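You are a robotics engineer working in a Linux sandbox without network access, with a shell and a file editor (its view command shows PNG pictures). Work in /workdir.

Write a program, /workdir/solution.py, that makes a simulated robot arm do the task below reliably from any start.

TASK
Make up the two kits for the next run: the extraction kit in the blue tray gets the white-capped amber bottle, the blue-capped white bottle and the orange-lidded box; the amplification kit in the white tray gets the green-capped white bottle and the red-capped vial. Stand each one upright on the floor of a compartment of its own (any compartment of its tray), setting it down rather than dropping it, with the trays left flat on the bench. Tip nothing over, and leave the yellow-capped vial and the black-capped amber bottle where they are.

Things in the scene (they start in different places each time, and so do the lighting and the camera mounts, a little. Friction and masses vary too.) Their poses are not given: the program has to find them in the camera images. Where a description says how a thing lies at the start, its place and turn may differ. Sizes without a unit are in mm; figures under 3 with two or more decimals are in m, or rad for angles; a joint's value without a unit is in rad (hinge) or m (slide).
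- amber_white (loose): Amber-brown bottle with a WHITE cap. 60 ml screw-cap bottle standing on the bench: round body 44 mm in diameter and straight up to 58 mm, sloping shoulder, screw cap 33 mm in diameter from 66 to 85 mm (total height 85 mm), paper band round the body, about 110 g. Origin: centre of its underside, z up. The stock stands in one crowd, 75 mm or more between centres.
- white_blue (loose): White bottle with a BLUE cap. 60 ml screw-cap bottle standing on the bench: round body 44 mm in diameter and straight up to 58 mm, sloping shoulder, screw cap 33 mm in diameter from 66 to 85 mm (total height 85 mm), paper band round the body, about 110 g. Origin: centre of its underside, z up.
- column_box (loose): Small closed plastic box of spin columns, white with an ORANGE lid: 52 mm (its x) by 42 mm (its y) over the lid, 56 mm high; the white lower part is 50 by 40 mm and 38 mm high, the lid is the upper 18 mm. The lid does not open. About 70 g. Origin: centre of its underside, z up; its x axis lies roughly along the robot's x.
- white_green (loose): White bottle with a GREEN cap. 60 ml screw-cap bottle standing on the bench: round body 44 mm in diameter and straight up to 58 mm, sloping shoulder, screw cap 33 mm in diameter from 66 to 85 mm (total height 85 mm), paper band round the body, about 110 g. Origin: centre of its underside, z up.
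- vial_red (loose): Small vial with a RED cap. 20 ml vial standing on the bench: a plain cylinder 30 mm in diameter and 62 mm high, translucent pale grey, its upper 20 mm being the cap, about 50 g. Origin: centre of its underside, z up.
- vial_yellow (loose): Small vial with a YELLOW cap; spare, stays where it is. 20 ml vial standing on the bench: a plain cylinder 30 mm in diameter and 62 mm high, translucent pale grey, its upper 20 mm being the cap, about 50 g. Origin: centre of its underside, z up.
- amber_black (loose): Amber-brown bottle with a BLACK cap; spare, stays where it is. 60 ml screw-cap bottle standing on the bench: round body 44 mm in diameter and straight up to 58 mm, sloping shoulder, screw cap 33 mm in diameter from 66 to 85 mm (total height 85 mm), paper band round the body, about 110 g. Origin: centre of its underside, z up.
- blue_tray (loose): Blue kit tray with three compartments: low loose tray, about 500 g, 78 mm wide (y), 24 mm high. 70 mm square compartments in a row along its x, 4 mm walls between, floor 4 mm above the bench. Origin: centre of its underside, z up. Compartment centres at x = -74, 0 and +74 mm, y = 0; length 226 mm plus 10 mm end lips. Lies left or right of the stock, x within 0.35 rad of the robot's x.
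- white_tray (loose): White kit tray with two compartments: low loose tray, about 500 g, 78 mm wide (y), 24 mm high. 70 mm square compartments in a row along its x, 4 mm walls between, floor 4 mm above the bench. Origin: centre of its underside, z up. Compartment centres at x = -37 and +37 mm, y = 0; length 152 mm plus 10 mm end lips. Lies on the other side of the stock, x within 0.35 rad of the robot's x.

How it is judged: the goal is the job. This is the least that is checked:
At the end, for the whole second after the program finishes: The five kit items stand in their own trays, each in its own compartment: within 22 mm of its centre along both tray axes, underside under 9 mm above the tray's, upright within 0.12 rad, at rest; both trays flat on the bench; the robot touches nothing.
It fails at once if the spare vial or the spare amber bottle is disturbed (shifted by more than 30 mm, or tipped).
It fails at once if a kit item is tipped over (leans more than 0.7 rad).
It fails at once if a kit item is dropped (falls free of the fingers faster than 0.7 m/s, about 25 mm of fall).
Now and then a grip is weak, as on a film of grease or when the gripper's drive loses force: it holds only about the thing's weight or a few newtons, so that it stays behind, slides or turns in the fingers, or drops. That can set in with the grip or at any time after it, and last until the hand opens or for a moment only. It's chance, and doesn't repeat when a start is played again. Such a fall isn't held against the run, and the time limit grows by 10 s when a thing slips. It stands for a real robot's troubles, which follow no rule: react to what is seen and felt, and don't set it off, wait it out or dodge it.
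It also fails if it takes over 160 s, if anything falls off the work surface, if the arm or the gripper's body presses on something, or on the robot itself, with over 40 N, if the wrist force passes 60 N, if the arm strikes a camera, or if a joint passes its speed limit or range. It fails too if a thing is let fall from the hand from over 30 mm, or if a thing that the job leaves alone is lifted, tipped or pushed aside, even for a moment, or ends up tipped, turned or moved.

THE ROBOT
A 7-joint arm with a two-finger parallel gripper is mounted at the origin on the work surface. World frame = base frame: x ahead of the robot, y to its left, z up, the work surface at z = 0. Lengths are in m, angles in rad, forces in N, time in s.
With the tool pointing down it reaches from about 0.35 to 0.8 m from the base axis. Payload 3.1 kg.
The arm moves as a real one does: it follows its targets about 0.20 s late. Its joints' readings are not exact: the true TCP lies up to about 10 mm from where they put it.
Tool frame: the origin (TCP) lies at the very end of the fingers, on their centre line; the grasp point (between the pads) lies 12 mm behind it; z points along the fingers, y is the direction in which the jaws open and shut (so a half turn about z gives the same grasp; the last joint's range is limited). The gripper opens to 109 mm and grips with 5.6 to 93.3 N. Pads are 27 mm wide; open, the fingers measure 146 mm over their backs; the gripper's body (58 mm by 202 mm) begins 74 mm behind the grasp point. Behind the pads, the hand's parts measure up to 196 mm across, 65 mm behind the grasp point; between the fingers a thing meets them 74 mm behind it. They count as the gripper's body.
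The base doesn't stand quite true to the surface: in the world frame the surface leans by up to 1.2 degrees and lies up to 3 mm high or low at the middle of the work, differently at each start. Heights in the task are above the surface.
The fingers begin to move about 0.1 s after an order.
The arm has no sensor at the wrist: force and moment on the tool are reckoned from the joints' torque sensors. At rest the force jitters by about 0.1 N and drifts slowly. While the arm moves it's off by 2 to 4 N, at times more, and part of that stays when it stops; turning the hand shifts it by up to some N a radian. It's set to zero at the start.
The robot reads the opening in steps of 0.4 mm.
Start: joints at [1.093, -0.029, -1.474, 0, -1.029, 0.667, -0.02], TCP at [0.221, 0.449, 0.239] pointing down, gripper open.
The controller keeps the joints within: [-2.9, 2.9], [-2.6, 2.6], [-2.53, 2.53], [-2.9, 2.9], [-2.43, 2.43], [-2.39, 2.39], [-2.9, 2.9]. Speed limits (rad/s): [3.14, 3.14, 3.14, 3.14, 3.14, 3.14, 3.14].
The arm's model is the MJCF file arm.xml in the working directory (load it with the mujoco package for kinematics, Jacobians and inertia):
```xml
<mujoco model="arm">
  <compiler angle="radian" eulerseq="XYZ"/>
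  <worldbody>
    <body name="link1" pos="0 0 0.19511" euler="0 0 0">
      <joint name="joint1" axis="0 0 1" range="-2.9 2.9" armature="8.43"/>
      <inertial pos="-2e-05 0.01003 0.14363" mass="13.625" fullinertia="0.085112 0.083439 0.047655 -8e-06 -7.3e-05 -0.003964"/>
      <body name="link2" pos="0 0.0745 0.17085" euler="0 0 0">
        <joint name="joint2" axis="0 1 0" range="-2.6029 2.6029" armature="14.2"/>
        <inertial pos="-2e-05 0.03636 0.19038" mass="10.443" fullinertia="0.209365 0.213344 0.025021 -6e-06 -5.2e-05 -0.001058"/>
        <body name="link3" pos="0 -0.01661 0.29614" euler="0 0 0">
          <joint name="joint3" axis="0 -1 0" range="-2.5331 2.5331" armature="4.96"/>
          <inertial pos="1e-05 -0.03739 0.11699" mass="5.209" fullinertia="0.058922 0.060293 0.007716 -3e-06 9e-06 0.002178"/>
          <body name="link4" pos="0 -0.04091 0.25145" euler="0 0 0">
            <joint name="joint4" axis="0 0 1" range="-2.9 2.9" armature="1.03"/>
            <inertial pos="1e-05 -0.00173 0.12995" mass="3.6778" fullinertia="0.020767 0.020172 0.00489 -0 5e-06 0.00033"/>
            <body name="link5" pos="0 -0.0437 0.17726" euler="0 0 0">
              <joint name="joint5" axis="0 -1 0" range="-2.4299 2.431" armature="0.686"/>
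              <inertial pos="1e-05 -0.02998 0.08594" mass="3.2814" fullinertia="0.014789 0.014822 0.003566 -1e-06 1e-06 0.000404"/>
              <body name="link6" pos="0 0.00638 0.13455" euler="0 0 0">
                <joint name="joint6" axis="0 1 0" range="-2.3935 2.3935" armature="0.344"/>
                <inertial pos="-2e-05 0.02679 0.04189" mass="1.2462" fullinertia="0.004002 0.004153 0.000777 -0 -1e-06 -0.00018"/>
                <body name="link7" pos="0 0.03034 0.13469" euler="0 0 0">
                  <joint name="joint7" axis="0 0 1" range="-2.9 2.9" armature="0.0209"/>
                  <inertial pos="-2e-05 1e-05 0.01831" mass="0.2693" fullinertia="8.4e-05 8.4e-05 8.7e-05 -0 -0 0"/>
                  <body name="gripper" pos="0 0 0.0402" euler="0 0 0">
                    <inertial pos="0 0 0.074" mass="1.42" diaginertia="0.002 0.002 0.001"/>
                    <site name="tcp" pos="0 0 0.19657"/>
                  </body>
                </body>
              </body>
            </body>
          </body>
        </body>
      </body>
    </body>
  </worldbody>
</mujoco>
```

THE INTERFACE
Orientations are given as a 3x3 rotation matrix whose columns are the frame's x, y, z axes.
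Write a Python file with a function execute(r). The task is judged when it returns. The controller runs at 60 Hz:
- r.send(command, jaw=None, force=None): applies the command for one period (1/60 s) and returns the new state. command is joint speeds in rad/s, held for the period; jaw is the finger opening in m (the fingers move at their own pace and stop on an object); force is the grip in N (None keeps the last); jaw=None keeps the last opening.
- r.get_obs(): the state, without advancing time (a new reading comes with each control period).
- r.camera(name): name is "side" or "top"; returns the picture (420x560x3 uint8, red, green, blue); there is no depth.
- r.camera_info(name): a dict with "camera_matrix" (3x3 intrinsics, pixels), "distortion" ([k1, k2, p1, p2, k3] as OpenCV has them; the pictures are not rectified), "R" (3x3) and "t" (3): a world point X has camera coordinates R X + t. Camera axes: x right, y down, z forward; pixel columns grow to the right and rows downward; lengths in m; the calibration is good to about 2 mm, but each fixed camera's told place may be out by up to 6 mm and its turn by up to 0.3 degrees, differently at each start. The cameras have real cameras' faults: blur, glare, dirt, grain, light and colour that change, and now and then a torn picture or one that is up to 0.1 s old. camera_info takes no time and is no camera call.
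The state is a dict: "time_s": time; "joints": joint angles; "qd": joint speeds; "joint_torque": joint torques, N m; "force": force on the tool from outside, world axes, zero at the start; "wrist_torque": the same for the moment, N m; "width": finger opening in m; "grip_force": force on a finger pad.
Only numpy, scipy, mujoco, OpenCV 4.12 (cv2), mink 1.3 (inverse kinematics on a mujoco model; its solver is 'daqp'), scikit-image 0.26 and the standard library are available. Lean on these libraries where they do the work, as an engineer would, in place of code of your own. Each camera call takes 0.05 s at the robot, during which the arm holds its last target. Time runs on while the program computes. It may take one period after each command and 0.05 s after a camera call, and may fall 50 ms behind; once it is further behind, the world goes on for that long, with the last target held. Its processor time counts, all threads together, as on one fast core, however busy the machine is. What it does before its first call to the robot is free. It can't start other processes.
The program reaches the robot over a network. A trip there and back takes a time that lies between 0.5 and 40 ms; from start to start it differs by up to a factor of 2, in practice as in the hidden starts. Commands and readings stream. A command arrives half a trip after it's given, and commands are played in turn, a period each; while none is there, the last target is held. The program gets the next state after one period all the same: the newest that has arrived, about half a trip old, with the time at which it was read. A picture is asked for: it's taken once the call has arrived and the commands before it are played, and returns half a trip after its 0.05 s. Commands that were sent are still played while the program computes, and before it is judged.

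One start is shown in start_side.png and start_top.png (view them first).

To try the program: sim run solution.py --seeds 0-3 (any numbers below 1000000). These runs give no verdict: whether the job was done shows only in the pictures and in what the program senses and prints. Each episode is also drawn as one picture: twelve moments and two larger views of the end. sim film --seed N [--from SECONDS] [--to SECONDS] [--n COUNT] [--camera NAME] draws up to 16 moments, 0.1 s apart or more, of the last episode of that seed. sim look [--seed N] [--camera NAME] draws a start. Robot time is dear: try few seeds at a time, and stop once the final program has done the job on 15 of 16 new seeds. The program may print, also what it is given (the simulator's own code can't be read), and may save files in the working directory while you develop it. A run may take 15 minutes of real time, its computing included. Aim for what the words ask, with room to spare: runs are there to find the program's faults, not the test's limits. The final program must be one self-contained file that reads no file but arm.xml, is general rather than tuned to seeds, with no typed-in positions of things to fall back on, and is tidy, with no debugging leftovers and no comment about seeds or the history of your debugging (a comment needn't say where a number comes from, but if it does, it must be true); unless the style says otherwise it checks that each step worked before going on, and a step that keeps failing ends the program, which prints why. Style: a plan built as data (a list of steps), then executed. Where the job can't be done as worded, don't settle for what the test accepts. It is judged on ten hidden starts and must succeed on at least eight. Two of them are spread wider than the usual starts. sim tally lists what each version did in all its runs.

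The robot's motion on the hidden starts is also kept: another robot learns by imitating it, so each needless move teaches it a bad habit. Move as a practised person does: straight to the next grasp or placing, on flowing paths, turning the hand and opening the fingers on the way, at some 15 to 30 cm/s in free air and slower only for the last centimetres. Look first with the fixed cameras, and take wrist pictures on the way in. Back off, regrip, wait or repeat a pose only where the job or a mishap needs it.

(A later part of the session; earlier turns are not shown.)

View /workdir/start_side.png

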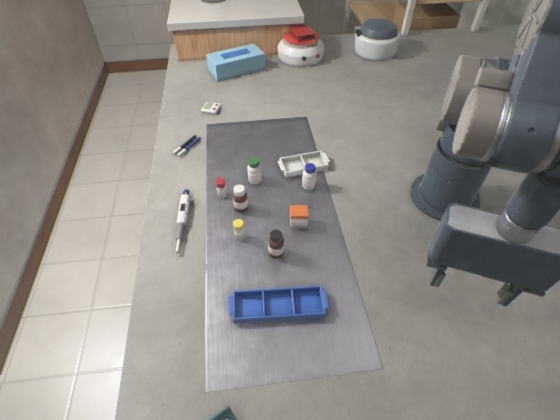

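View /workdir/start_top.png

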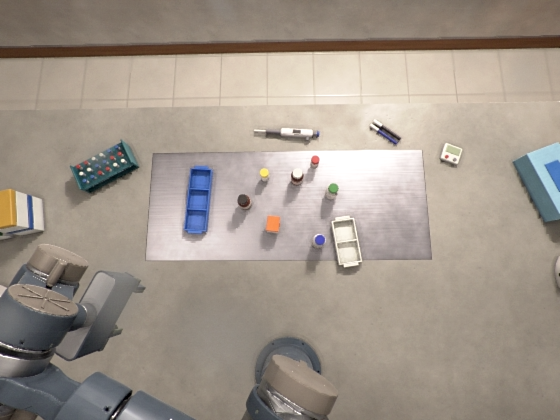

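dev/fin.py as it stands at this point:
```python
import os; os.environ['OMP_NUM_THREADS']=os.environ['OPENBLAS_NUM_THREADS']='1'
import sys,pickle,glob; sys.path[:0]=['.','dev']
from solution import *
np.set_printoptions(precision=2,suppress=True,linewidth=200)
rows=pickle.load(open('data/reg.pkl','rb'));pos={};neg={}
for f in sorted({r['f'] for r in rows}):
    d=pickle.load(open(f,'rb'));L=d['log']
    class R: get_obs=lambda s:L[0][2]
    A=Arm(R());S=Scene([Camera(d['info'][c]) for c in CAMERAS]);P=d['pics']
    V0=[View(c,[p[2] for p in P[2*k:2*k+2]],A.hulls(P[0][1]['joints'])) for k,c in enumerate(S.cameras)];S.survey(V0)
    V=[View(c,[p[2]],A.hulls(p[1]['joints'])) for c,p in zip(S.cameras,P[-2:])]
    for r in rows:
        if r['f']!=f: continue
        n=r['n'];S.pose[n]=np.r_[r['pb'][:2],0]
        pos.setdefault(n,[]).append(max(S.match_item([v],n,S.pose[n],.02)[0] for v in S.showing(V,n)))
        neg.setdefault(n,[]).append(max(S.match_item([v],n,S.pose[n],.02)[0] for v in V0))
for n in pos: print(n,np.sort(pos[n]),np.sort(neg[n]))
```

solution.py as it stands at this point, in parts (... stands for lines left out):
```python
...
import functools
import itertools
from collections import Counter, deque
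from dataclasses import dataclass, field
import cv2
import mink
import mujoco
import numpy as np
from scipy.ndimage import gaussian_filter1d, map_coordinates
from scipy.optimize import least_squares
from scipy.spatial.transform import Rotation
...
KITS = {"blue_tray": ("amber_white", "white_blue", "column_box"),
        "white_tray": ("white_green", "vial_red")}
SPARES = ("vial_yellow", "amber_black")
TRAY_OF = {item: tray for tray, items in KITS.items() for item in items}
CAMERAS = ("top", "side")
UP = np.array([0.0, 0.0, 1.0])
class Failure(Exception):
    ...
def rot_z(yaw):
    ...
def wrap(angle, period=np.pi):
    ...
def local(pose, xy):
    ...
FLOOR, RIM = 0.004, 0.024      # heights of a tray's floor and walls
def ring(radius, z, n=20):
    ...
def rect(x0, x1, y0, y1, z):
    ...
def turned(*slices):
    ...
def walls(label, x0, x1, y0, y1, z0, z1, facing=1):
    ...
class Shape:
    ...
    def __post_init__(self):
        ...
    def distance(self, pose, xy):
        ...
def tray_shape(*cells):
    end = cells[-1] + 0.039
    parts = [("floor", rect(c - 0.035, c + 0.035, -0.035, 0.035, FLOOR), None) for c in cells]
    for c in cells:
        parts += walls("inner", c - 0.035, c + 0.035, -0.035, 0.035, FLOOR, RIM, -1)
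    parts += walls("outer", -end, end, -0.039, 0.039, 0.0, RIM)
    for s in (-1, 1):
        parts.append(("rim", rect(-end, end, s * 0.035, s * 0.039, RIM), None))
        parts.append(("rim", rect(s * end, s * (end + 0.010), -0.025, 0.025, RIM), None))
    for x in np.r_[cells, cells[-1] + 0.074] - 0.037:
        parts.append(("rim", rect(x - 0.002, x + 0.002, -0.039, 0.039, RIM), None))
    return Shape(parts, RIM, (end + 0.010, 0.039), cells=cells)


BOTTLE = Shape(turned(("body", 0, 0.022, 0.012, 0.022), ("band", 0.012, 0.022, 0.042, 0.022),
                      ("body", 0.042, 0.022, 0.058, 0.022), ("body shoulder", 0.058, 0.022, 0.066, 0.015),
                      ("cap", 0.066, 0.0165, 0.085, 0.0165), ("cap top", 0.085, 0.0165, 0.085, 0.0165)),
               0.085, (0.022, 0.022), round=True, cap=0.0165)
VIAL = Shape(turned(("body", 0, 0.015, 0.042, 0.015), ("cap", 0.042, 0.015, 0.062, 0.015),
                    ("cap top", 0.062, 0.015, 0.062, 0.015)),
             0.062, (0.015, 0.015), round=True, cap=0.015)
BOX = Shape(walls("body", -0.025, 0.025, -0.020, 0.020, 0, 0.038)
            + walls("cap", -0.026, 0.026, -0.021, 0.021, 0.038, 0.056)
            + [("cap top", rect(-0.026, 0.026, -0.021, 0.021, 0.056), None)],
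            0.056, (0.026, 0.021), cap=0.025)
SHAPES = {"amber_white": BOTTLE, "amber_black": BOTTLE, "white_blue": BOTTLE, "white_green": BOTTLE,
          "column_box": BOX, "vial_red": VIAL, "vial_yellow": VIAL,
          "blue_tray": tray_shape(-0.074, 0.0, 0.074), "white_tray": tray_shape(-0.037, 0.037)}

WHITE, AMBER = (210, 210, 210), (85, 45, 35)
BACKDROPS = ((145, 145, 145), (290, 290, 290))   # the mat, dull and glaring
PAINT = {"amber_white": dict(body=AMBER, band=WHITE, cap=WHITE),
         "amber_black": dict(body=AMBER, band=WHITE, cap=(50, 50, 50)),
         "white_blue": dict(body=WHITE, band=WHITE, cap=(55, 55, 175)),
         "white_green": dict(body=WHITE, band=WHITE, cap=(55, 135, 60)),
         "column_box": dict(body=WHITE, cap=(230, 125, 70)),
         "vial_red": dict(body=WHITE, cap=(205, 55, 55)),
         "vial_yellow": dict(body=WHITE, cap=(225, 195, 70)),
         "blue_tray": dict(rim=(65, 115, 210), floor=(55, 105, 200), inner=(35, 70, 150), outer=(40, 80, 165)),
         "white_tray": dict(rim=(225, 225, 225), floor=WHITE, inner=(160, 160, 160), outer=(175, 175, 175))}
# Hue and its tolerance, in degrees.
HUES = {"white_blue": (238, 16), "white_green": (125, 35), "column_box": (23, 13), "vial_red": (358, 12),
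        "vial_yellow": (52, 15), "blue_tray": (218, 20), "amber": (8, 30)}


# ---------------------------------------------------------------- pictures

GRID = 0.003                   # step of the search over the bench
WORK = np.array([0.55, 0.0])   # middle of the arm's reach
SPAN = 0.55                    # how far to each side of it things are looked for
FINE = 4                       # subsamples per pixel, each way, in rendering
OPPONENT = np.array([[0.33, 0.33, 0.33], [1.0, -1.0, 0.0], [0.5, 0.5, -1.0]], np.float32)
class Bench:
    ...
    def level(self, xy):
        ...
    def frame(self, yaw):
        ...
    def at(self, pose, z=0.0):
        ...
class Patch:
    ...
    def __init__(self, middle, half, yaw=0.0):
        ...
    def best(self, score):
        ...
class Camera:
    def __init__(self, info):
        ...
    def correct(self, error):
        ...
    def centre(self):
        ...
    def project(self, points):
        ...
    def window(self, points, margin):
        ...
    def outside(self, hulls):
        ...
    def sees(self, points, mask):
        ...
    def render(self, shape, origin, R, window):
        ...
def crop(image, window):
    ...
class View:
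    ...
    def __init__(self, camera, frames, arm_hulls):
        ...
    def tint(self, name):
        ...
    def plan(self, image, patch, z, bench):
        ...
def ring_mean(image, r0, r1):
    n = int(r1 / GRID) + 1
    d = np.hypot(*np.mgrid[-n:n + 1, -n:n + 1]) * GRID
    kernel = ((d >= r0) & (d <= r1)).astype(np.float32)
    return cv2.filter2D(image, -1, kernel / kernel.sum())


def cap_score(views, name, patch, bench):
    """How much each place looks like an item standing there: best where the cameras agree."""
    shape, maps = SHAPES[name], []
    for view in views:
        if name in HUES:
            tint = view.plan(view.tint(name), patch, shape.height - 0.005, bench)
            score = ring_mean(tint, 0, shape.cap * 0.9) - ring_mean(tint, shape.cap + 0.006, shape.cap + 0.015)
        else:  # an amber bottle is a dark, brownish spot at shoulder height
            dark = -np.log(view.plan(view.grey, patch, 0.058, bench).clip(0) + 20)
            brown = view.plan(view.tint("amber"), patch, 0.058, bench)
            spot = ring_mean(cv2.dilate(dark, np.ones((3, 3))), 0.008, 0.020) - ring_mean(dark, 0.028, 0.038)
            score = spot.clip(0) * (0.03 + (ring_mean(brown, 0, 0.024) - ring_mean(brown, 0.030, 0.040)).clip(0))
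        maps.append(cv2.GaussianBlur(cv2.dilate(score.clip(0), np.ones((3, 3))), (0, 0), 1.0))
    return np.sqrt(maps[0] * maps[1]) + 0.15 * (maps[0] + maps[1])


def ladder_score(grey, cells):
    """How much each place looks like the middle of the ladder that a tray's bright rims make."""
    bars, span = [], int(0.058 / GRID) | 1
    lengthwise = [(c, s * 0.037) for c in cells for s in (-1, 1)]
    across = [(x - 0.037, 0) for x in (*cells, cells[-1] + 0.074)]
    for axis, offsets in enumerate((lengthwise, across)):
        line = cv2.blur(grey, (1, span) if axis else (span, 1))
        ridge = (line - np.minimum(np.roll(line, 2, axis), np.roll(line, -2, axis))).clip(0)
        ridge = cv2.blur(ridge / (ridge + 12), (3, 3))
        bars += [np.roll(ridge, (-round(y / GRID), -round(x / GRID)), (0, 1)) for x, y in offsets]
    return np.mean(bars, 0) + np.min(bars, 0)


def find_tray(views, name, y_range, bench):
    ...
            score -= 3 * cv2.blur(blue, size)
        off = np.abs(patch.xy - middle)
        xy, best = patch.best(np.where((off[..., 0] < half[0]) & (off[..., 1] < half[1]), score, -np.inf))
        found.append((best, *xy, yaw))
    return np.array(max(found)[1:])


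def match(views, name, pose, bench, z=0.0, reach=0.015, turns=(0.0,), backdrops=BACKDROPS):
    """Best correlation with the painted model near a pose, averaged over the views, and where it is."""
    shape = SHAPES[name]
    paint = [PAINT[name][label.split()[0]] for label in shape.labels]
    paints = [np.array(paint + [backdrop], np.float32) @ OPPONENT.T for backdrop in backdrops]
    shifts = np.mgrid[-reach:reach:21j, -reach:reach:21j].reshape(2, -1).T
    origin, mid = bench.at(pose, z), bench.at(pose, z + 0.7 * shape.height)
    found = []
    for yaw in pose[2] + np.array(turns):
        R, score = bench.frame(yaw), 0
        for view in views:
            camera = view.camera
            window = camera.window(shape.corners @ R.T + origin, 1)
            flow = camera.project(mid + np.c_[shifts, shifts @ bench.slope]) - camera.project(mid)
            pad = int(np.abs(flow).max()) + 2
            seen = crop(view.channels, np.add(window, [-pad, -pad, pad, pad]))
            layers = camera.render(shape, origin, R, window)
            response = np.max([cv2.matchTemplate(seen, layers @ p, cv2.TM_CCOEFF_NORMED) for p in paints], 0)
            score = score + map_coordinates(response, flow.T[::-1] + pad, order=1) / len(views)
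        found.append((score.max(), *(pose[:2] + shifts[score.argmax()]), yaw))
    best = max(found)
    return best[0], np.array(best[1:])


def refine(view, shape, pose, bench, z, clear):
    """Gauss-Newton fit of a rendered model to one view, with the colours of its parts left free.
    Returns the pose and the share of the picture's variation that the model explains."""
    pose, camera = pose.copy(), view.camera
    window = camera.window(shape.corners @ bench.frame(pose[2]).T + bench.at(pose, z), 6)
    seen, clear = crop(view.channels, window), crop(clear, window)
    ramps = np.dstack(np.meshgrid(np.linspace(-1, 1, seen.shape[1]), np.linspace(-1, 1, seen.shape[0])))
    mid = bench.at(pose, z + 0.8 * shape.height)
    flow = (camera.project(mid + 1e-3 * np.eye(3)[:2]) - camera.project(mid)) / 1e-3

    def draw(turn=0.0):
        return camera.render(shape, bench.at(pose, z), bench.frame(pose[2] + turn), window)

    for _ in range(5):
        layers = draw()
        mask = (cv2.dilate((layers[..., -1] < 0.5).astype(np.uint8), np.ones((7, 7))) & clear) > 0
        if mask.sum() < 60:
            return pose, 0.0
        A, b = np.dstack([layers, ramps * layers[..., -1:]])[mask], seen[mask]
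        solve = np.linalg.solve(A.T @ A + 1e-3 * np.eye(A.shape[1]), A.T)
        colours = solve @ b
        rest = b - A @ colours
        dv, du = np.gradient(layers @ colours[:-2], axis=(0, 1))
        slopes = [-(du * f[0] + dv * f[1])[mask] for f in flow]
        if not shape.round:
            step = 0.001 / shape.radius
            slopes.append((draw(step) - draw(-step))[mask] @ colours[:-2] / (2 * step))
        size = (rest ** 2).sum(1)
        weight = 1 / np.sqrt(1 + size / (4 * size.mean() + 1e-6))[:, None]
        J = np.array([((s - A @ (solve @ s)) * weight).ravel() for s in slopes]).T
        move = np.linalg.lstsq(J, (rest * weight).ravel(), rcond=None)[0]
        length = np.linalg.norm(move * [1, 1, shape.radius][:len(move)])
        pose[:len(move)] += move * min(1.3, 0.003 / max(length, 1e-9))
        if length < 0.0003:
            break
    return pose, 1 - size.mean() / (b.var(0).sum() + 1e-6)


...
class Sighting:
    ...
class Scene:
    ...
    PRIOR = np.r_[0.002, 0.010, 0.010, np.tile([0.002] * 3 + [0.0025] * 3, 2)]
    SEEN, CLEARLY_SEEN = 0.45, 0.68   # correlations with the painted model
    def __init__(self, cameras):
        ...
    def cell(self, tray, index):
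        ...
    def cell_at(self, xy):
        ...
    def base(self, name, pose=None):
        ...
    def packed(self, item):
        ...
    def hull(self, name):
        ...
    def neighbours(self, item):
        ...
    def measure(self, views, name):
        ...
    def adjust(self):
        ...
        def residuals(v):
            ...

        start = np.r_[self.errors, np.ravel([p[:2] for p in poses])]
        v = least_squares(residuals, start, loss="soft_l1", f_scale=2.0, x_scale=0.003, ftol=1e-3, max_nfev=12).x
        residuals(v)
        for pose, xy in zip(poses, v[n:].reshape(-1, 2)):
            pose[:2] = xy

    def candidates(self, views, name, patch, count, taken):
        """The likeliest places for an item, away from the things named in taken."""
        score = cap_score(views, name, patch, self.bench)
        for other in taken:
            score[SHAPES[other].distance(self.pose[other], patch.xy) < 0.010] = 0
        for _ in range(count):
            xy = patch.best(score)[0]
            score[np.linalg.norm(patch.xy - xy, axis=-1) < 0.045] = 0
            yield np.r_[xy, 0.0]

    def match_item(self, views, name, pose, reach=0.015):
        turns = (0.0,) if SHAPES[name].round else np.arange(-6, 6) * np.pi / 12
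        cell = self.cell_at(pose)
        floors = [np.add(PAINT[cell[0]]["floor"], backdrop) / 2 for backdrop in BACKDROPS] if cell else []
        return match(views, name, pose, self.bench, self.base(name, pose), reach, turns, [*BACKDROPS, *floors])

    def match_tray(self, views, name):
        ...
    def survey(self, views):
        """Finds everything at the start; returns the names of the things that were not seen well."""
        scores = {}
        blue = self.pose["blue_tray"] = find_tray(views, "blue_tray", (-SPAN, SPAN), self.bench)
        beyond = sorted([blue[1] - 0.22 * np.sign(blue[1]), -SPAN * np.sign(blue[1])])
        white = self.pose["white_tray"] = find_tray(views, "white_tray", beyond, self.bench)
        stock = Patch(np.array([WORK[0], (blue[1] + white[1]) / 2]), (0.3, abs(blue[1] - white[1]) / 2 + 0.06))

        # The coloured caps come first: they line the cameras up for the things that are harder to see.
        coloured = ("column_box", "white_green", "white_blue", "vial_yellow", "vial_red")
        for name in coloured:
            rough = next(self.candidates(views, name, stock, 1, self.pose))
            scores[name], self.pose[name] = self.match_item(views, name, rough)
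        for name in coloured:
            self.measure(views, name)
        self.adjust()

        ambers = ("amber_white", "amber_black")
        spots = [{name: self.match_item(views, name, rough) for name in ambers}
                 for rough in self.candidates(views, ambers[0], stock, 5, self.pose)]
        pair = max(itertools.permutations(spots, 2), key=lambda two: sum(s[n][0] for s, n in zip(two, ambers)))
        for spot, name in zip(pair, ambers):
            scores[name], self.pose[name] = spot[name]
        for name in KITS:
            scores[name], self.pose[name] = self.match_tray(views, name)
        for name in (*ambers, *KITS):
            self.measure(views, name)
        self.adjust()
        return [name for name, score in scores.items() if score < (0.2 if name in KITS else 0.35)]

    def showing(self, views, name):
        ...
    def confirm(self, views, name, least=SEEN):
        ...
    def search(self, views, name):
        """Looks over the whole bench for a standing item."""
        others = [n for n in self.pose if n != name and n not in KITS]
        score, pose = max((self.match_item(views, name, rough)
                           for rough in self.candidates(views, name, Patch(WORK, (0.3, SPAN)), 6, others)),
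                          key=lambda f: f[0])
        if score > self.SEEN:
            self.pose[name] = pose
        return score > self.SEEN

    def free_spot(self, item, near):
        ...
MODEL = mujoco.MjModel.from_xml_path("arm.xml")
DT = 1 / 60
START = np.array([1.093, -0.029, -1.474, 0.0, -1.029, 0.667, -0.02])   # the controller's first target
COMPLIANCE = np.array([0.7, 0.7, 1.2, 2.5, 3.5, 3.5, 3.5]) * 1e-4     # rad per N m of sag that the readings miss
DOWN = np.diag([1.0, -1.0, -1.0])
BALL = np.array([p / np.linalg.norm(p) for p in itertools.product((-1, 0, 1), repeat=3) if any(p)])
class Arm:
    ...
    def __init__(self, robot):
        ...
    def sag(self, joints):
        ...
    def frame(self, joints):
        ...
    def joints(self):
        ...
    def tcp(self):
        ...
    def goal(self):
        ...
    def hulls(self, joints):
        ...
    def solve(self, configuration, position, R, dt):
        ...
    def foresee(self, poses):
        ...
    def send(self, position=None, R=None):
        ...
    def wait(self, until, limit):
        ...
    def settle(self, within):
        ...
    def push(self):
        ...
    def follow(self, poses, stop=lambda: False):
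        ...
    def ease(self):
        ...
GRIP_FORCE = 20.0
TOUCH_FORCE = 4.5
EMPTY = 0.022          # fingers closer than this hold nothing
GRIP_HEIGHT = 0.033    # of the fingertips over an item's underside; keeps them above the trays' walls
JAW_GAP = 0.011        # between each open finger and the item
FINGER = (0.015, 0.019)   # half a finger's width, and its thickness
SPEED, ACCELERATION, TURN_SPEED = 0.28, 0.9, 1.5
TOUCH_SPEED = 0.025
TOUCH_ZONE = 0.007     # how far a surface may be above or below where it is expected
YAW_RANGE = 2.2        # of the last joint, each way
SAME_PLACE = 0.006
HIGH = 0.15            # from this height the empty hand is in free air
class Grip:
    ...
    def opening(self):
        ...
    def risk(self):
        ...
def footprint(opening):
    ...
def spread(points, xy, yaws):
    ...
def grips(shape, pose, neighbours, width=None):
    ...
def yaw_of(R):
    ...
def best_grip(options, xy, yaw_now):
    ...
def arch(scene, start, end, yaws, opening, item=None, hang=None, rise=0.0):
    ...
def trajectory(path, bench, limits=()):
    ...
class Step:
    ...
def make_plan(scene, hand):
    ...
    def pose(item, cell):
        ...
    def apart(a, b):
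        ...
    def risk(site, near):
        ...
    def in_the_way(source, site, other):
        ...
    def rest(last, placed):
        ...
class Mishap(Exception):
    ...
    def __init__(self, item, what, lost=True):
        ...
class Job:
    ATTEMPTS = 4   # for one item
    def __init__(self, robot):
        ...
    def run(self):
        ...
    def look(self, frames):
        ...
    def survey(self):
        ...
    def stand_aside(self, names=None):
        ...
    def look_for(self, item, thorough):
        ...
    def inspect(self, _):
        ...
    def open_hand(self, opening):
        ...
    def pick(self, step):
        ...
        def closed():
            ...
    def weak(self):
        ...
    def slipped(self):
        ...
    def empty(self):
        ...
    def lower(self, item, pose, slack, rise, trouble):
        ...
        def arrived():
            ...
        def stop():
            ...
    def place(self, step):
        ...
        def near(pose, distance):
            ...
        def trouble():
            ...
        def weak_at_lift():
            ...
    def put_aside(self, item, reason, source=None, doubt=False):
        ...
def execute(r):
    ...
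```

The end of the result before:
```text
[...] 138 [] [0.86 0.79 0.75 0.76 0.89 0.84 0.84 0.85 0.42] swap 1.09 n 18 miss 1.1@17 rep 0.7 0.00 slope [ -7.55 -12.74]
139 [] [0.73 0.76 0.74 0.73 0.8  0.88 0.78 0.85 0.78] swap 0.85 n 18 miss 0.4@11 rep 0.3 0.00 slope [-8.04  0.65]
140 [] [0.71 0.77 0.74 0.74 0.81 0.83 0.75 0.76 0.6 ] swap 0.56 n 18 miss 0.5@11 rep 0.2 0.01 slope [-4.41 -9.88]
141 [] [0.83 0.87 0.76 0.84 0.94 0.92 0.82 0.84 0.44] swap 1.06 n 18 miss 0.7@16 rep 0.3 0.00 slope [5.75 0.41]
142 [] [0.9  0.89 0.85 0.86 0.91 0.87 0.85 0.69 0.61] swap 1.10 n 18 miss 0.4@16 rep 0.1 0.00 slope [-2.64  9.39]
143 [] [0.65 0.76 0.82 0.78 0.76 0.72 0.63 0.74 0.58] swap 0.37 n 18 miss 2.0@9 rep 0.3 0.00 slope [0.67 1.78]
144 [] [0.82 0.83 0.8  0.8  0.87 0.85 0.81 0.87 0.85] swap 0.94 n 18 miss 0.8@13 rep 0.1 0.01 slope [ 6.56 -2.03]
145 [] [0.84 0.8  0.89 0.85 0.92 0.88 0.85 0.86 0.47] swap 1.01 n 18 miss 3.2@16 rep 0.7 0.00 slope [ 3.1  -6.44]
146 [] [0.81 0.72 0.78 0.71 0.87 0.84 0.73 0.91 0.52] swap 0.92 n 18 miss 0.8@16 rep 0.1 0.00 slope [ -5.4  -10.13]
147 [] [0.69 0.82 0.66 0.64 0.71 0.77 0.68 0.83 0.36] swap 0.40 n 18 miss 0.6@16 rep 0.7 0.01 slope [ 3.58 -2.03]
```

```bash
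cd /workdir; python - <<'E'
import pickle,cv2,numpy as np
rows=[]
for s in (102,105,134):
    d=pickle.load(open(f'data/s{s}.pkl','rb'))
    rows.append(np.hstack([cv2.resize(f[120:310,130:450,::-1],(480,285)) for f in d['top']]))
    rows.append(np.hstack([cv2.resize(f[110:360,150:420,::-1],(480,400)) for f in d['side']]))
cv2.imwrite('pics/z.png',np.vstack(rows))
E
```

View /workdir/pics/z.png

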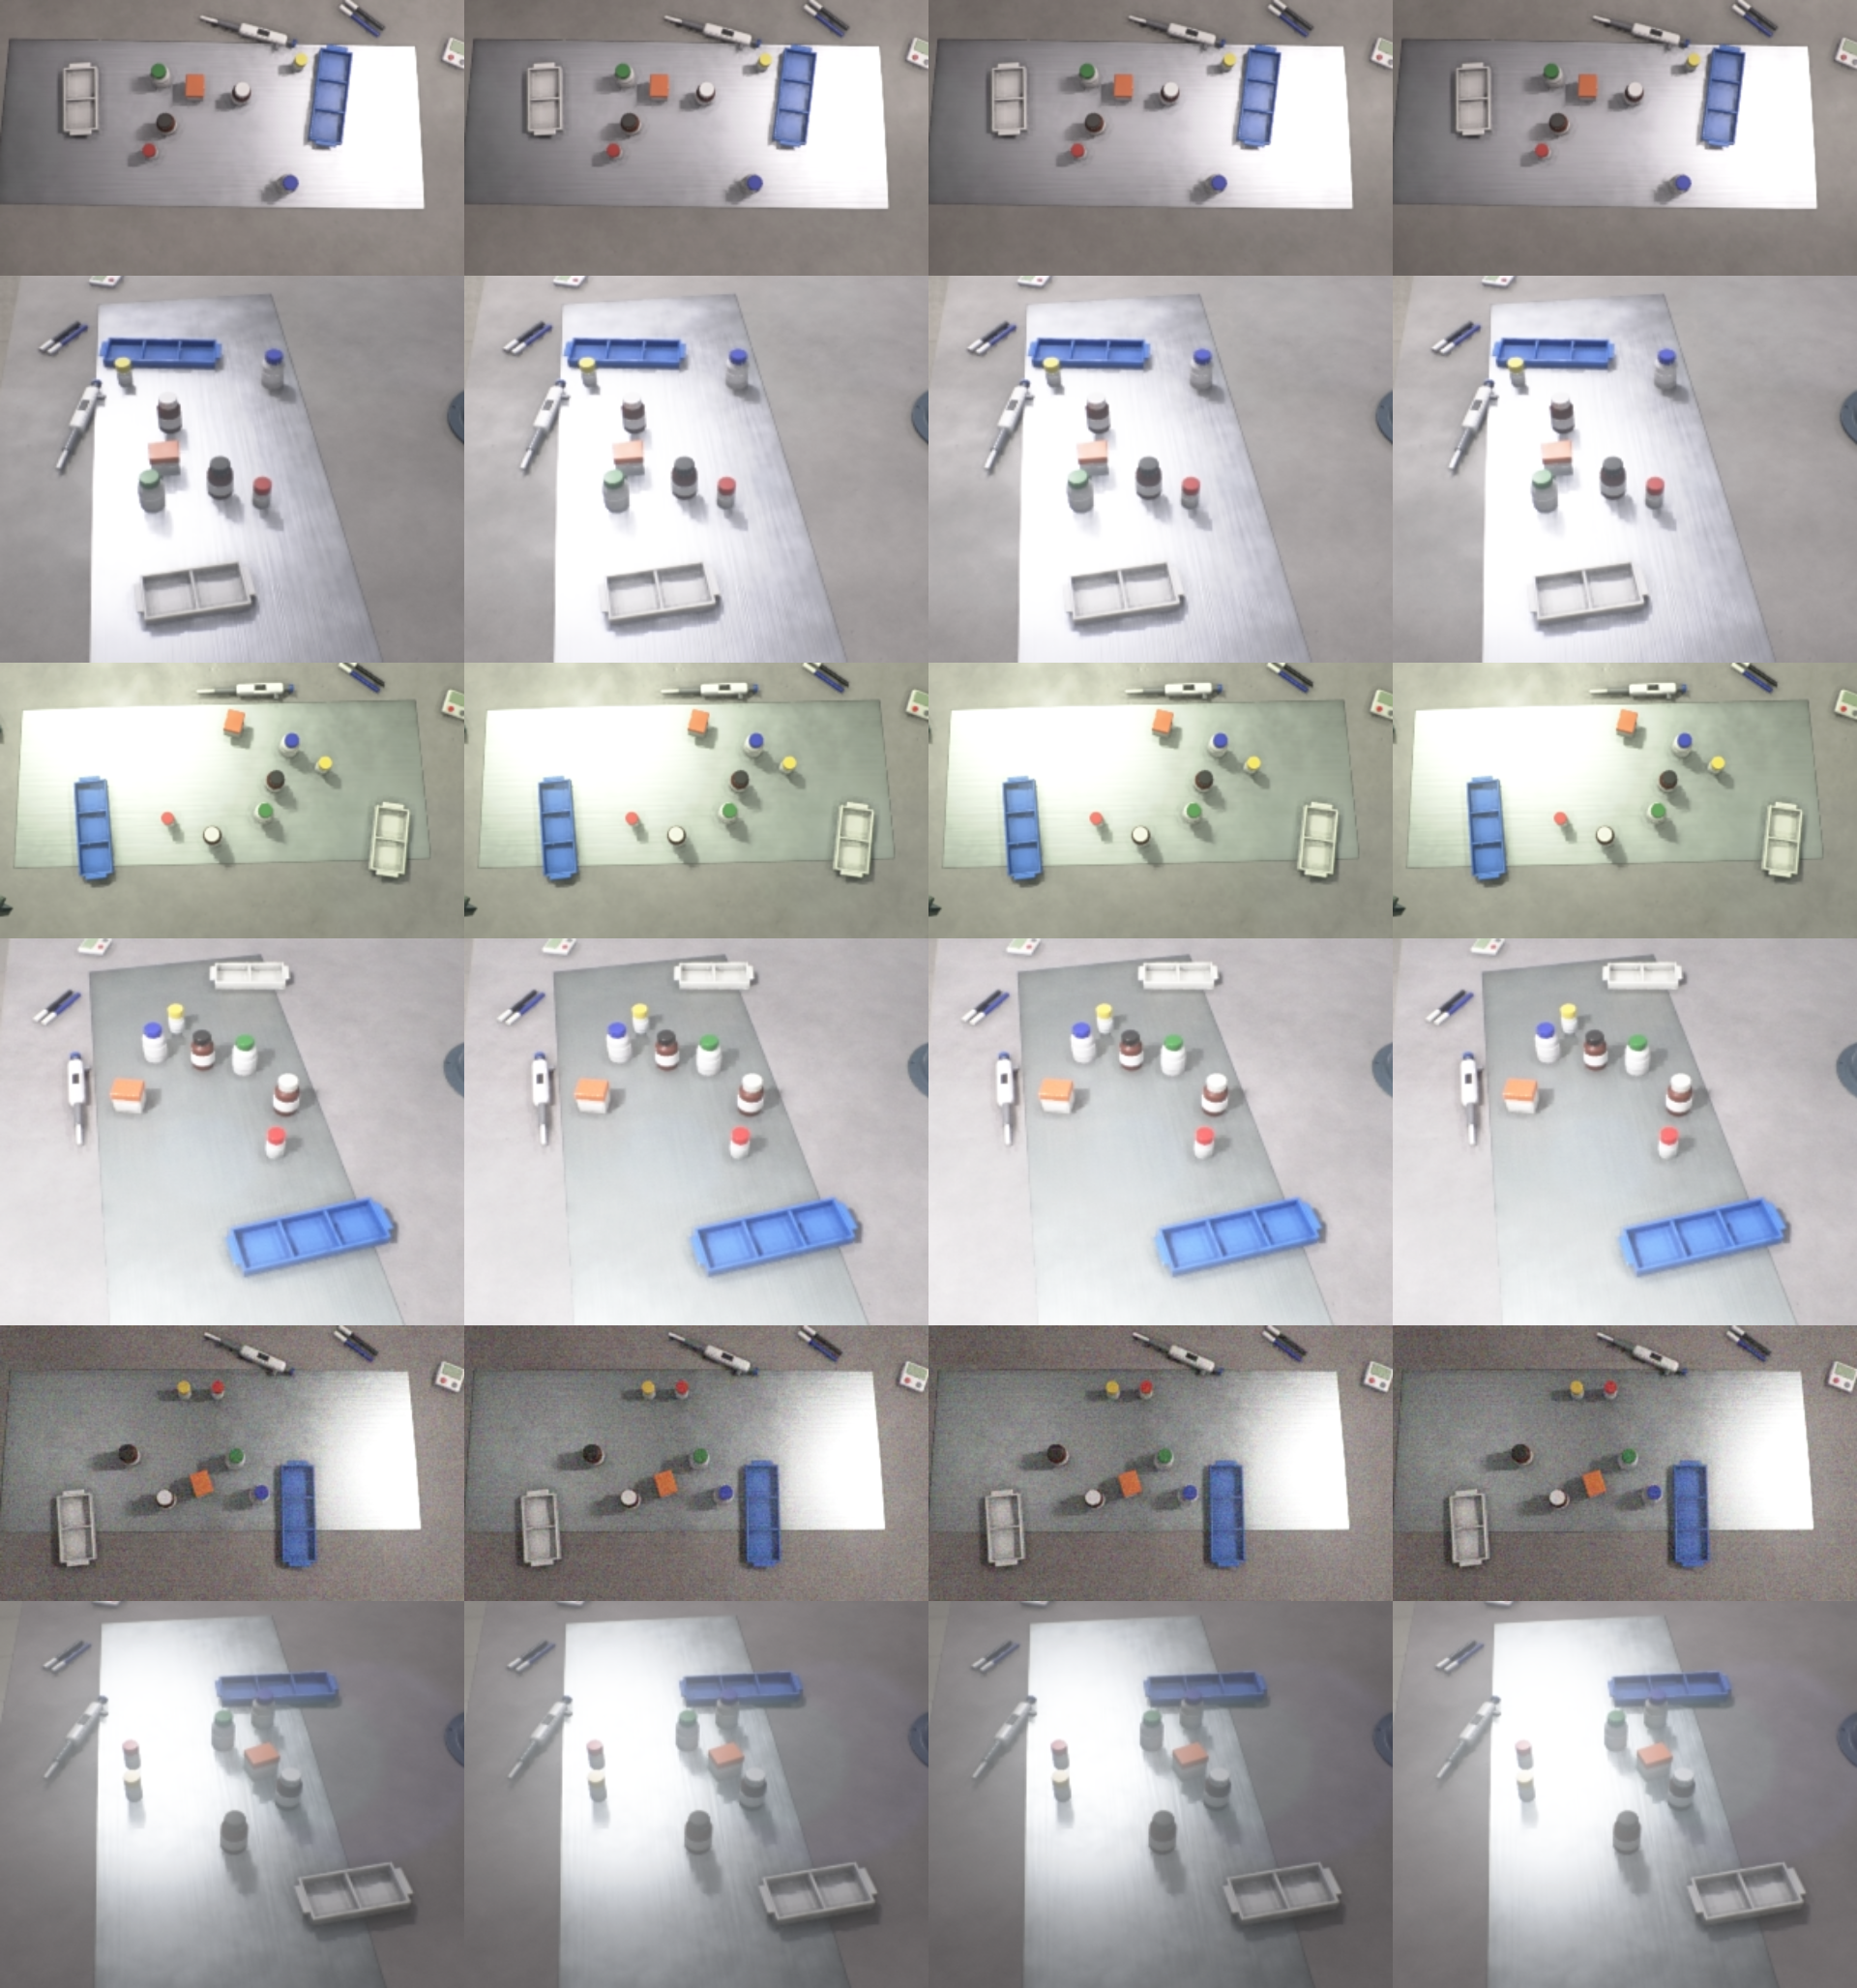

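```bash
cd /workdir; python - <<'E'
s=open('solution.py').read()
def rep(a,b):
    global s
    assert s.count(a)==1,(s.count(a),a); s=s.replace(a,b)
def between(a,b,new):
    global s
    i=s.index(a);j=s.index(b,i); s=s[:i]+new+s[j:]
rep(', "amber": (8, 30)}','}')
between('def cap_score','def ladder_score','''def cap_score(views, name, patch, bench):
    """How much each place looks like a coloured cap standing there: best where the cameras agree."""
    shape, maps = SHAPES[name], []
    for view in views:
        tint = view.plan(view.tint(name), patch, shape.height - 0.005, bench)
        score = ring_mean(tint, 0, shape.cap * 0.9) - ring_mean(tint, shape.cap + 0.006, shape.cap + 0.015)
        maps.append(cv2.GaussianBlur(cv2.dilate(score.clip(0), np.ones((3, 3))), (0, 0), 1.0))
    return np.sqrt(maps[0] * maps[1]) + 0.15 * (maps[0] + maps[1])


''')
between('def match(views','def refine','''def correlate(views, name, places, yaw, bench, z=0.0, backdrops=BACKDROPS):
    """Correlation with the painted model, averaged over the views, at places that lie close together."""
    shape, middle = SHAPES[name], places.mean(0)
    stress = np.array([0.4 if name in HUES else 1.0, 1.0, 1.0], np.float32)   # colour is surer than brightness
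    paint = [PAINT[name][label.split()[0]] for label in shape.labels]
    paints = [np.array(paint + [backdrop], np.float32) @ OPPONENT.T * stress for backdrop in backdrops]
    origin, R, mid = bench.at(middle, z), bench.frame(yaw), bench.at(middle, z + 0.7 * shape.height)
    shifts, score = places - middle, 0
    for view in views:
        camera = view.camera
        window = camera.window(shape.corners @ R.T + origin, 1)
        flow = camera.project(mid + np.c_[shifts, shifts @ bench.slope]) - camera.project(mid)
        pad = int(np.abs(flow).max()) + 2
        seen = crop(view.channels, np.add(window, [-pad, -pad, pad, pad])) * stress
        layers = camera.render(shape, origin, R, window)
        response = np.max([cv2.matchTemplate(seen, layers @ p, cv2.TM_CCOEFF_NORMED) for p in paints], 0)
        score = score + map_coordinates(response, flow.T[::-1] + pad, order=1) / len(views)
    return score


def model_score(views, name, patch, bench):
    """Correlation over a whole patch, tile by tile because the perspective changes across it."""
    score, tile = np.zeros(patch.xy.shape[:2]), 40
    for i, j in itertools.product(*(range(0, n, tile) for n in score.shape)):
        part = np.s_[i:i + tile, j:j + tile]
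        score[part].flat = correlate(views, name, patch.xy[part].reshape(-1, 2), 0.0, bench)
    return score


def match(views, name, pose, bench, z=0.0, reach=0.015, turns=(0.0,), backdrops=BACKDROPS):
    """The best correlation near a pose, and the pose that gives it."""
    places = pose[:2] + np.mgrid[-reach:reach:21j, -reach:reach:21j].reshape(2, -1).T
    scores = np.array([correlate(views, name, places, pose[2] + turn, bench, z, backdrops) for turn in turns])
    k, i = np.unravel_index(scores.argmax(), scores.shape)
    return scores[k, i], np.r_[places[i], pose[2] + turns[k]]


''')
between('    def candidates','    def match_item','''    def candidates(self, views, name, patch, count):
        """The likeliest places for an item, away from the other items known, as (correlation, pose)."""
        score = (cap_score if name in HUES else model_score)(views, name, patch, self.bench)
        for shape, pose in self.neighbours(name):
            score[shape.distance(pose, patch.xy) < 0.010] = 0
        found, top = [], score.max()
        while len(found) < count and score.max() >= 0.3 * top:
            xy = patch.best(score)[0]
            score[np.linalg.norm(patch.xy - xy, axis=-1) < 0.045] = 0
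            found.append(self.match_item(views, name, np.r_[xy, 0.0]))
        return found

    def assign(self, views, names, patch):
        """Gives each of some items a place of its own, the best ones taken together; returns their scores."""
        def merit(choice):
            clashes = sum(np.linalg.norm(a[1][:2] - b[1][:2]) < 0.05 for a, b in itertools.combinations(choice, 2))
            return sum(score for score, _ in choice) - clashes

        best = max(itertools.product(*(self.candidates(views, name, patch, 3) for name in names)), key=merit)
        self.pose.update({name: pose for name, (_, pose) in zip(names, best)})
        return {name: score for name, (score, _) in zip(names, best)}

''')
between('        scores = {}\n','        blue = self','')
between('        for name in coloured:\n            rough','        for name in coloured:\n            self.measure','        scores = self.assign(views, coloured, stock)\n')
between('        spots = [{name','        for name in KITS:\n            scores','        scores |= self.assign(views, ambers, stock)\n')
between('        others = [n for n in self.pose if n != name and n not in KITS]\n        score, pose','        if score > self.SEEN','''        score, pose = max(self.candidates(views, name, Patch(WORK, (0.3, SPAN)), 6), key=lambda f: f[0])
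''')
open('solution.py','w').write(s)
E
for a in 0 12; do python dev/tp.py $(seq $a $((a+11))) > dev/tp0$a.log & done; python dev/fin.py; wait
for a in 100 112 124 136; do python dev/tp.py $(seq $a $((a+11))) > dev/tp$a.log & done; wait; cat dev/tp0*.log dev/tp1*.log | cut -c1-110; python dev/fake.py 0 1
```

```text
vial_red [0.89 0.89 0.9  0.91 0.91 0.92 0.92 0.92 0.93 0.93 0.95] [0.12 0.16 0.17 0.18 0.18 0.18 0.21 0.21 0.23 0.25 0.27]
white_green [0.78 0.79 0.8  0.84 0.85 0.86 0.86 0.86 0.86 0.87 0.88 0.93] [0.18 0.18 0.19 0.19 0.22 0.24 0.24 0.25 0.29 0.29 0.31 0.41]
amber_white [0.67 0.69 0.69 0.71 0.74 0.76 0.76 0.77 0.81 0.81] [0.18 0.18 0.22 0.22 0.22 0.23 0.26 0.31 0.34 0.43]
column_box [0.88 0.89 0.9  0.9  0.91 0.91 0.91 0.92 0.93 0.94 0.94 0.95] [0.13 0.15 0.18 0.22 0.24 0.3  0.44 0.47 0.47 0.49 0.49 0.54]
white_blue [0.64 0.64 0.7  0.7  0.7  0.76 0.76 0.77 0.79 0.82 0.84 0.84] [0.26 0.35 0.37 0.38 0.39 0.39 0.4  0.41 0.44 0.44 0.47 0.47]
0 [] [0.85 0.88 0.86 0.93 0.96 0.94 0.94 0.93 0.56] swap 1.20 n 18 miss 0.5@11 rep 0.5 0.00 slope [ 1.16 16.07
1 [] [0.83 0.86 0.93 0.88 0.96 0.94 0.94 0.94 0.82] swap 0.98 n 18 miss 0.5@16 rep 0.3 0.00 slope [-24.11  -5.
2 [] [0.82 0.79 0.91 0.88 0.97 0.91 0.94 0.93 0.52] swap 1.18 n 18 miss 0.4@15 rep 0.2 0.00 slope [9.66 6.31]
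3 [] [0.8  0.8  0.88 0.78 0.92 0.9  0.92 0.94 0.54] swap 0.88 n 18 miss 0.6@12 rep 0.1 0.00 slope [14.79 -8.75
4 [] [0.82 0.81 0.9  0.89 0.93 0.92 0.93 0.93 0.79] swap 0.86 n 18 miss 0.9@16 rep 0.3 0.01 slope [-19.66  -6.
5 [] [0.81 0.83 0.9  0.87 0.93 0.95 0.92 0.94 0.39] swap 1.09 n 18 miss 0.5@10 rep 0.4 0.00 slope [ 7.87 16.07
6 [] [0.87 0.9  0.93 0.93 0.96 0.93 0.94 0.94 0.55] swap 0.94 n 18 miss 0.7@17 rep 0.5 0.00 slope [-10.36  -1.
7 [] [0.76 0.83 0.88 0.88 0.91 0.92 0.91 0.93 0.78] swap 0.71 n 18 miss 0.5@16 rep 0.3 0.02 slope [ 7.3 11. ]
8 [] [0.77 0.9  0.86 0.75 0.91 0.9  0.91 0.84 0.49] swap 0.71 n 18 miss 0.6@16 rep 0.9 0.01 slope [ 1.95 -3.8 
9 [] [0.87 0.83 0.93 0.86 0.93 0.93 0.91 0.94 0.78] swap 0.97 n 18 miss 0.7@6 rep 0.4 0.01 slope [-12.31  -3.1
10 [] [0.85 0.87 0.92 0.72 0.97 0.94 0.93 0.91 0.69] swap 0.95 n 18 miss 0.4@3 rep 0.3 0.00 slope [-6.17  7.63
11 [] [0.77 0.89 0.91 0.82 0.93 0.91 0.87 0.93 0.56] swap 0.73 n 18 miss 0.7@16 rep 1.3 0.01 slope [ 6.98 -9.9
12 [] [0.82 0.81 0.77 0.78 0.85 0.92 0.74 0.9  0.49] swap 0.57 n 18 miss 2.7@16 rep 0.6 0.01 slope [ 7.9  -6.1
13 [] [0.88 0.88 0.91 0.74 0.93 0.95 0.93 0.96 0.67] swap 0.97 n 18 miss 0.4@15 rep 0.2 0.00 slope [0.57 5.47]
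14 [] [0.7  0.85 0.86 0.83 0.87 0.89 0.87 0.78 0.64] swap 0.47 n 18 miss 1.1@16 rep 1.2 0.00 slope [ 5.08 -4.6
15 [] [0.58 0.81 0.84 0.82 0.91 0.88 0.82 0.87 0.45] swap 0.24 n 18 miss 0.4@11 rep 0.8 0.01 slope [5.12 7.06]
16 [] [0.8  0.87 0.85 0.73 0.84 0.84 0.73 0.91 0.59] swap 0.55 n 18 miss 0.6@11 rep 0.6 0.00 slope [-1.64 -7.9
17 [] [0.85 0.88 0.91 0.86 0.96 0.93 0.95 0.95 0.84] swap 1.08 n 18 miss 0.3@14 rep 0.2 0.00 slope [4.64 7.57]
18 [] [0.86 0.76 0.93 0.72 0.91 0.87 0.95 0.87 0.49] swap 1.02 n 18 miss 0.9@16 rep 0.5 0.00 slope [7.47 2.91]
19 [] [0.77 0.7  0.84 0.76 0.83 0.81 0.8  0.82 0.48] swap 0.42 n 18 miss 1.0@1 rep 1.9 0.01 slope [0.51 5.66]
20 [] [0.77 0.88 0.87 0.87 0.93 0.84 0.89 0.9  0.46] swap 0.88 n 18 miss 0.6@14 rep 0.6 0.00 slope [ 19.16 -11
21 [] [0.76 0.85 0.9  0.73 0.91 0.91 0.91 0.92 0.67] swap 0.82 n 18 miss 0.5@11 rep 0.5 0.01 slope [-15.85  -5
22 [] [0.78 0.87 0.88 0.74 0.96 0.92 0.93 0.92 0.74] swap 0.72 n 18 miss 0.4@16 rep 0.3 0.01 slope [-9.65 -7.6
23 [] [0.71 0.8  0.86 0.79 0.9  0.91 0.9  0.85 0.57] swap 0.44 n 18 miss 1.0@14 rep 0.1 0.00 slope [  9.85 -10
100 [] [0.84 0.81 0.91 0.9  0.94 0.94 0.92 0.91 0.74] swap 0.90 n 18 miss 0.4@17 rep 0.3 0.01 slope [-14.87  -
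101 [] [0.77 0.85 0.86 0.85 0.9  0.91 0.81 0.81 0.65] swap 0.62 n 18 miss 0.5@2 rep 0.3 0.00 slope [ 16.26 -14
102 [] [0.73 0.82 0.84 0.66 0.82 0.88 0.75 0.8  0.28] swap 0.40 n 17 miss 0.9@2 rep 218.5 0.55 slope [ 0.42 -1
103 [] [0.82 0.87 0.93 0.89 0.96 0.94 0.9  0.92 0.61] swap 1.11 n 18 miss 0.5@16 rep 0.2 0.00 slope [4.59 1.67
104 [] [0.8  0.86 0.82 0.79 0.91 0.9  0.77 0.89 0.56] swap 0.71 n 18 miss 4.9@7 rep 1.0 0.01 slope [-14.19   1
105 [] [0.77 0.85 0.92 0.87 0.92 0.93 0.94 0.9  0.77] swap 0.93 n 18 miss 0.6@14 rep 0.3 0.01 slope [-9.89 -6.
106 [] [0.84 0.78 0.89 0.88 0.96 0.94 0.95 0.93 0.8 ] swap 1.09 n 18 miss 0.3@14 rep 0.2 0.01 slope [ 8.91 -0.
107 [] [0.82 0.88 0.85 0.85 0.93 0.92 0.93 0.89 0.63] swap 0.84 n 18 miss 0.4@1 rep 0.1 0.00 slope [ -5.55 -18
108 [] [0.76 0.86 0.74 0.8  0.94 0.92 0.88 0.92 0.43] swap 0.86 n 18 miss 2.5@5 rep 0.1 0.00 slope [13.03  8.8
109 [] [0.8  0.88 0.85 0.83 0.9  0.9  0.74 0.92 0.53] swap 0.80 n 18 miss 1.1@17 rep 3.2 0.00 slope [  8.76 -2
110 [] [0.71 0.74 0.79 0.81 0.85 0.88 0.87 0.77 0.59] swap 0.66 n 18 miss 0.8@14 rep 0.3 0.01 slope [ 8.16 -7.
111 [] [0.76 0.76 0.87 0.81 0.91 0.87 0.86 0.89 0.52] swap 0.83 n 18 miss 1.9@16 rep 0.1 0.00 slope [14.8  -9.
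112 [] [0.74 0.8  0.9  0.8  0.93 0.93 0.89 0.91 0.71] swap 0.71 n 18 miss 0.9@14 rep 0.2 0.00 slope [  7.86 -1
113 [] [0.74 0.86 0.9  0.87 0.95 0.94 0.75 0.85 0.73] swap 0.90 n 18 miss 0.5@13 rep 0.2 0.00 slope [-14.36   
114 [] [0.83 0.74 0.84 0.86 0.94 0.94 0.86 0.9  0.46] swap 1.10 n 18 miss 0.8@12 rep 0.1 0.00 slope [  9.82 -1
115 [] [0.78 0.71 0.85 0.81 0.92 0.93 0.89 0.87 0.81] swap 0.62 n 18 miss 0.9@13 rep 0.3 0.00 slope [-2.89 -5.
116 [] [0.86 0.86 0.91 0.94 0.96 0.9  0.95 0.92 0.58] swap 1.13 n 18 miss 0.7@17 rep 0.2 0.00 slope [13.92  8.
117 [] [0.73 0.85 0.85 0.71 0.91 0.87 0.9  0.9  0.55] swap 0.57 n 18 miss 0.8@16 rep 0.1 0.01 slope [-3.21 11.
118 [] [0.79 0.89 0.94 0.9  0.95 0.93 0.94 0.93 0.65] swap 0.97 n 18 miss 1.0@17 rep 0.3 0.00 slope [ 2.38 12.
119 [] [0.77 0.83 0.9  0.67 0.84 0.94 0.88 0.92 0.51] swap 0.84 n 18 miss 3.3@17 rep 0.2 0.00 slope [9.72 5.04
120 [] [0.81 0.79 0.88 0.86 0.93 0.92 0.93 0.9  0.68] swap 0.83 n 18 miss 0.8@13 rep 0.2 0.01 slope [ -1.56 -1
121 [] [0.79 0.8  0.88 0.86 0.92 0.92 0.91 0.94 0.78] swap 0.99 n 18 miss 0.7@11 rep 0.2 0.01 slope [1.   5.11
122 [] [0.73 0.77 0.9  0.88 0.9  0.89 0.9  0.88 0.84] swap 0.54 n 18 miss 0.7@14 rep 0.1 0.00 slope [  5.3  -1
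123 [] [0.68 0.8  0.93 0.79 0.95 0.94 0.92 0.91 0.78] swap 0.58 n 18 miss 0.4@2 rep 0.5 0.01 slope [-9.19 10.7
124 [] [0.79 0.79 0.81 0.72 0.72 0.81 0.85 0.87 0.56] swap 0.57 n 18 miss 0.4@1 rep 0.4 0.00 slope [-21.44   7
125 [] [0.89 0.89 0.91 0.91 0.97 0.95 0.95 0.92 0.8 ] swap 1.06 n 18 miss 0.5@16 rep 0.3 0.00 slope [15.46 -0.
126 [] [0.75 0.85 0.9  0.85 0.93 0.92 0.92 0.92 0.65] swap 0.71 n 18 miss 0.7@16 rep 0.1 0.01 slope [ -1.09 -1
127 [] [0.75 0.83 0.83 0.76 0.92 0.9  0.92 0.92 0.52] swap 0.56 n 18 miss 0.5@11 rep 0.2 0.00 slope [10.99  2.
128 [] [0.81 0.85 0.89 0.84 0.91 0.92 0.93 0.95 0.72] swap 0.90 n 18 miss 0.4@3 rep 0.3 0.00 slope [ 5.1  -2.7
129 [] [0.75 0.68 0.87 0.77 0.85 0.92 0.91 0.86 0.52] swap 0.70 n 18 miss 3.4@16 rep 0.6 0.01 slope [25.2   7.
130 [] [0.85 0.88 0.93 0.89 0.94 0.94 0.92 0.96 0.55] swap 1.08 n 18 miss 0.6@16 rep 0.3 0.00 slope [5.75 5.98
131 [] [0.79 0.83 0.9  0.87 0.95 0.93 0.92 0.92 0.71] swap 0.90 n 18 miss 0.4@16 rep 0.1 0.00 slope [-3.35 -9.
132 [] [0.86 0.87 0.91 0.88 0.95 0.95 0.92 0.95 0.79] swap 0.97 n 18 miss 0.4@11 rep 0.7 0.00 slope [  8.48 -1
133 [] [0.84 0.83 0.88 0.87 0.95 0.95 0.94 0.94 0.55] swap 1.12 n 18 miss 0.6@1 rep 0.6 0.01 slope [ 6.12 -6.8
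134 [] [0.69 0.78 0.69 0.74 0.88 0.75 0.69 0.77 0.63] swap 0.68 n 18 miss 3.4@5 rep 0.4 0.01 slope [-11.68   2
135 [] [0.83 0.86 0.92 0.89 0.97 0.96 0.95 0.94 0.82] swap 1.21 n 18 miss 0.5@14 rep 0.1 0.00 slope [  2.99 -2
136 [] [0.85 0.88 0.94 0.92 0.96 0.9  0.94 0.93 0.48] swap 1.01 n 18 miss 1.4@17 rep 0.4 0.00 slope [ 1.15 11.
137 [] [0.75 0.86 0.85 0.78 0.92 0.91 0.87 0.96 0.7 ] swap 0.57 n 18 miss 0.4@10 rep 0.2 0.00 slope [ 0.03 -2.
138 [] [0.86 0.79 0.89 0.83 0.95 0.92 0.94 0.94 0.43] swap 1.09 n 18 miss 1.1@17 rep 0.7 0.00 slope [ -6.73 -1
139 [] [0.73 0.75 0.89 0.86 0.92 0.95 0.88 0.94 0.78] swap 0.85 n 18 miss 0.4@11 rep 0.2 0.00 slope [-8.01  0.
140 [] [0.71 0.78 0.87 0.83 0.91 0.91 0.86 0.85 0.6 ] swap 0.56 n 18 miss 0.6@11 rep 0.2 0.01 slope [ -4.23 -1
141 [] [0.83 0.87 0.91 0.8  0.97 0.96 0.94 0.92 0.44] swap 1.06 n 18 miss 0.7@16 rep 0.4 0.01 slope [5.97 0.18
142 [] [0.9  0.89 0.93 0.91 0.96 0.91 0.95 0.86 0.61] swap 1.10 n 18 miss 0.4@16 rep 0.1 0.01 slope [-2.67  9.
143 [] [0.63 0.76 0.89 0.82 0.87 0.8  0.74 0.84 0.58] swap 0.32 n 18 miss 0.8@11 rep 0.4 0.01 slope [7.45 9.36
144 [] [0.82 0.83 0.9  0.88 0.95 0.92 0.92 0.93 0.85] swap 0.95 n 18 miss 0.8@13 rep 0.1 0.00 slope [ 5.92 -1.
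145 [] [0.84 0.8  0.93 0.91 0.96 0.93 0.92 0.94 0.46] swap 1.01 n 18 miss 3.1@16 rep 0.8 0.01 slope [ 2.64 -6.
146 [] [0.81 0.73 0.88 0.84 0.95 0.93 0.83 0.96 0.52] swap 0.93 n 18 miss 0.8@16 rep 0.2 0.00 slope [ -4.48 -1
147 [] [0.69 0.82 0.72 0.72 0.82 0.83 0.83 0.87 0.37] swap 0.40 n 18 miss 1.1@16 rep 1.1 0.00 slope [ 4.53 -2.
0 T 26.0 vmax 1.89 rooms [60, 99, 91, 99, 16, 17, 84, 35, 42, 17] slow [2.5] zmax 0.147 q7 2.1
1 T 26.0 vmax 1.01 rooms [50, 99, 73, 37, 45, 99, 16, 34, 48, 36] slow [2.77] zmax 0.172 q7 1.3
```

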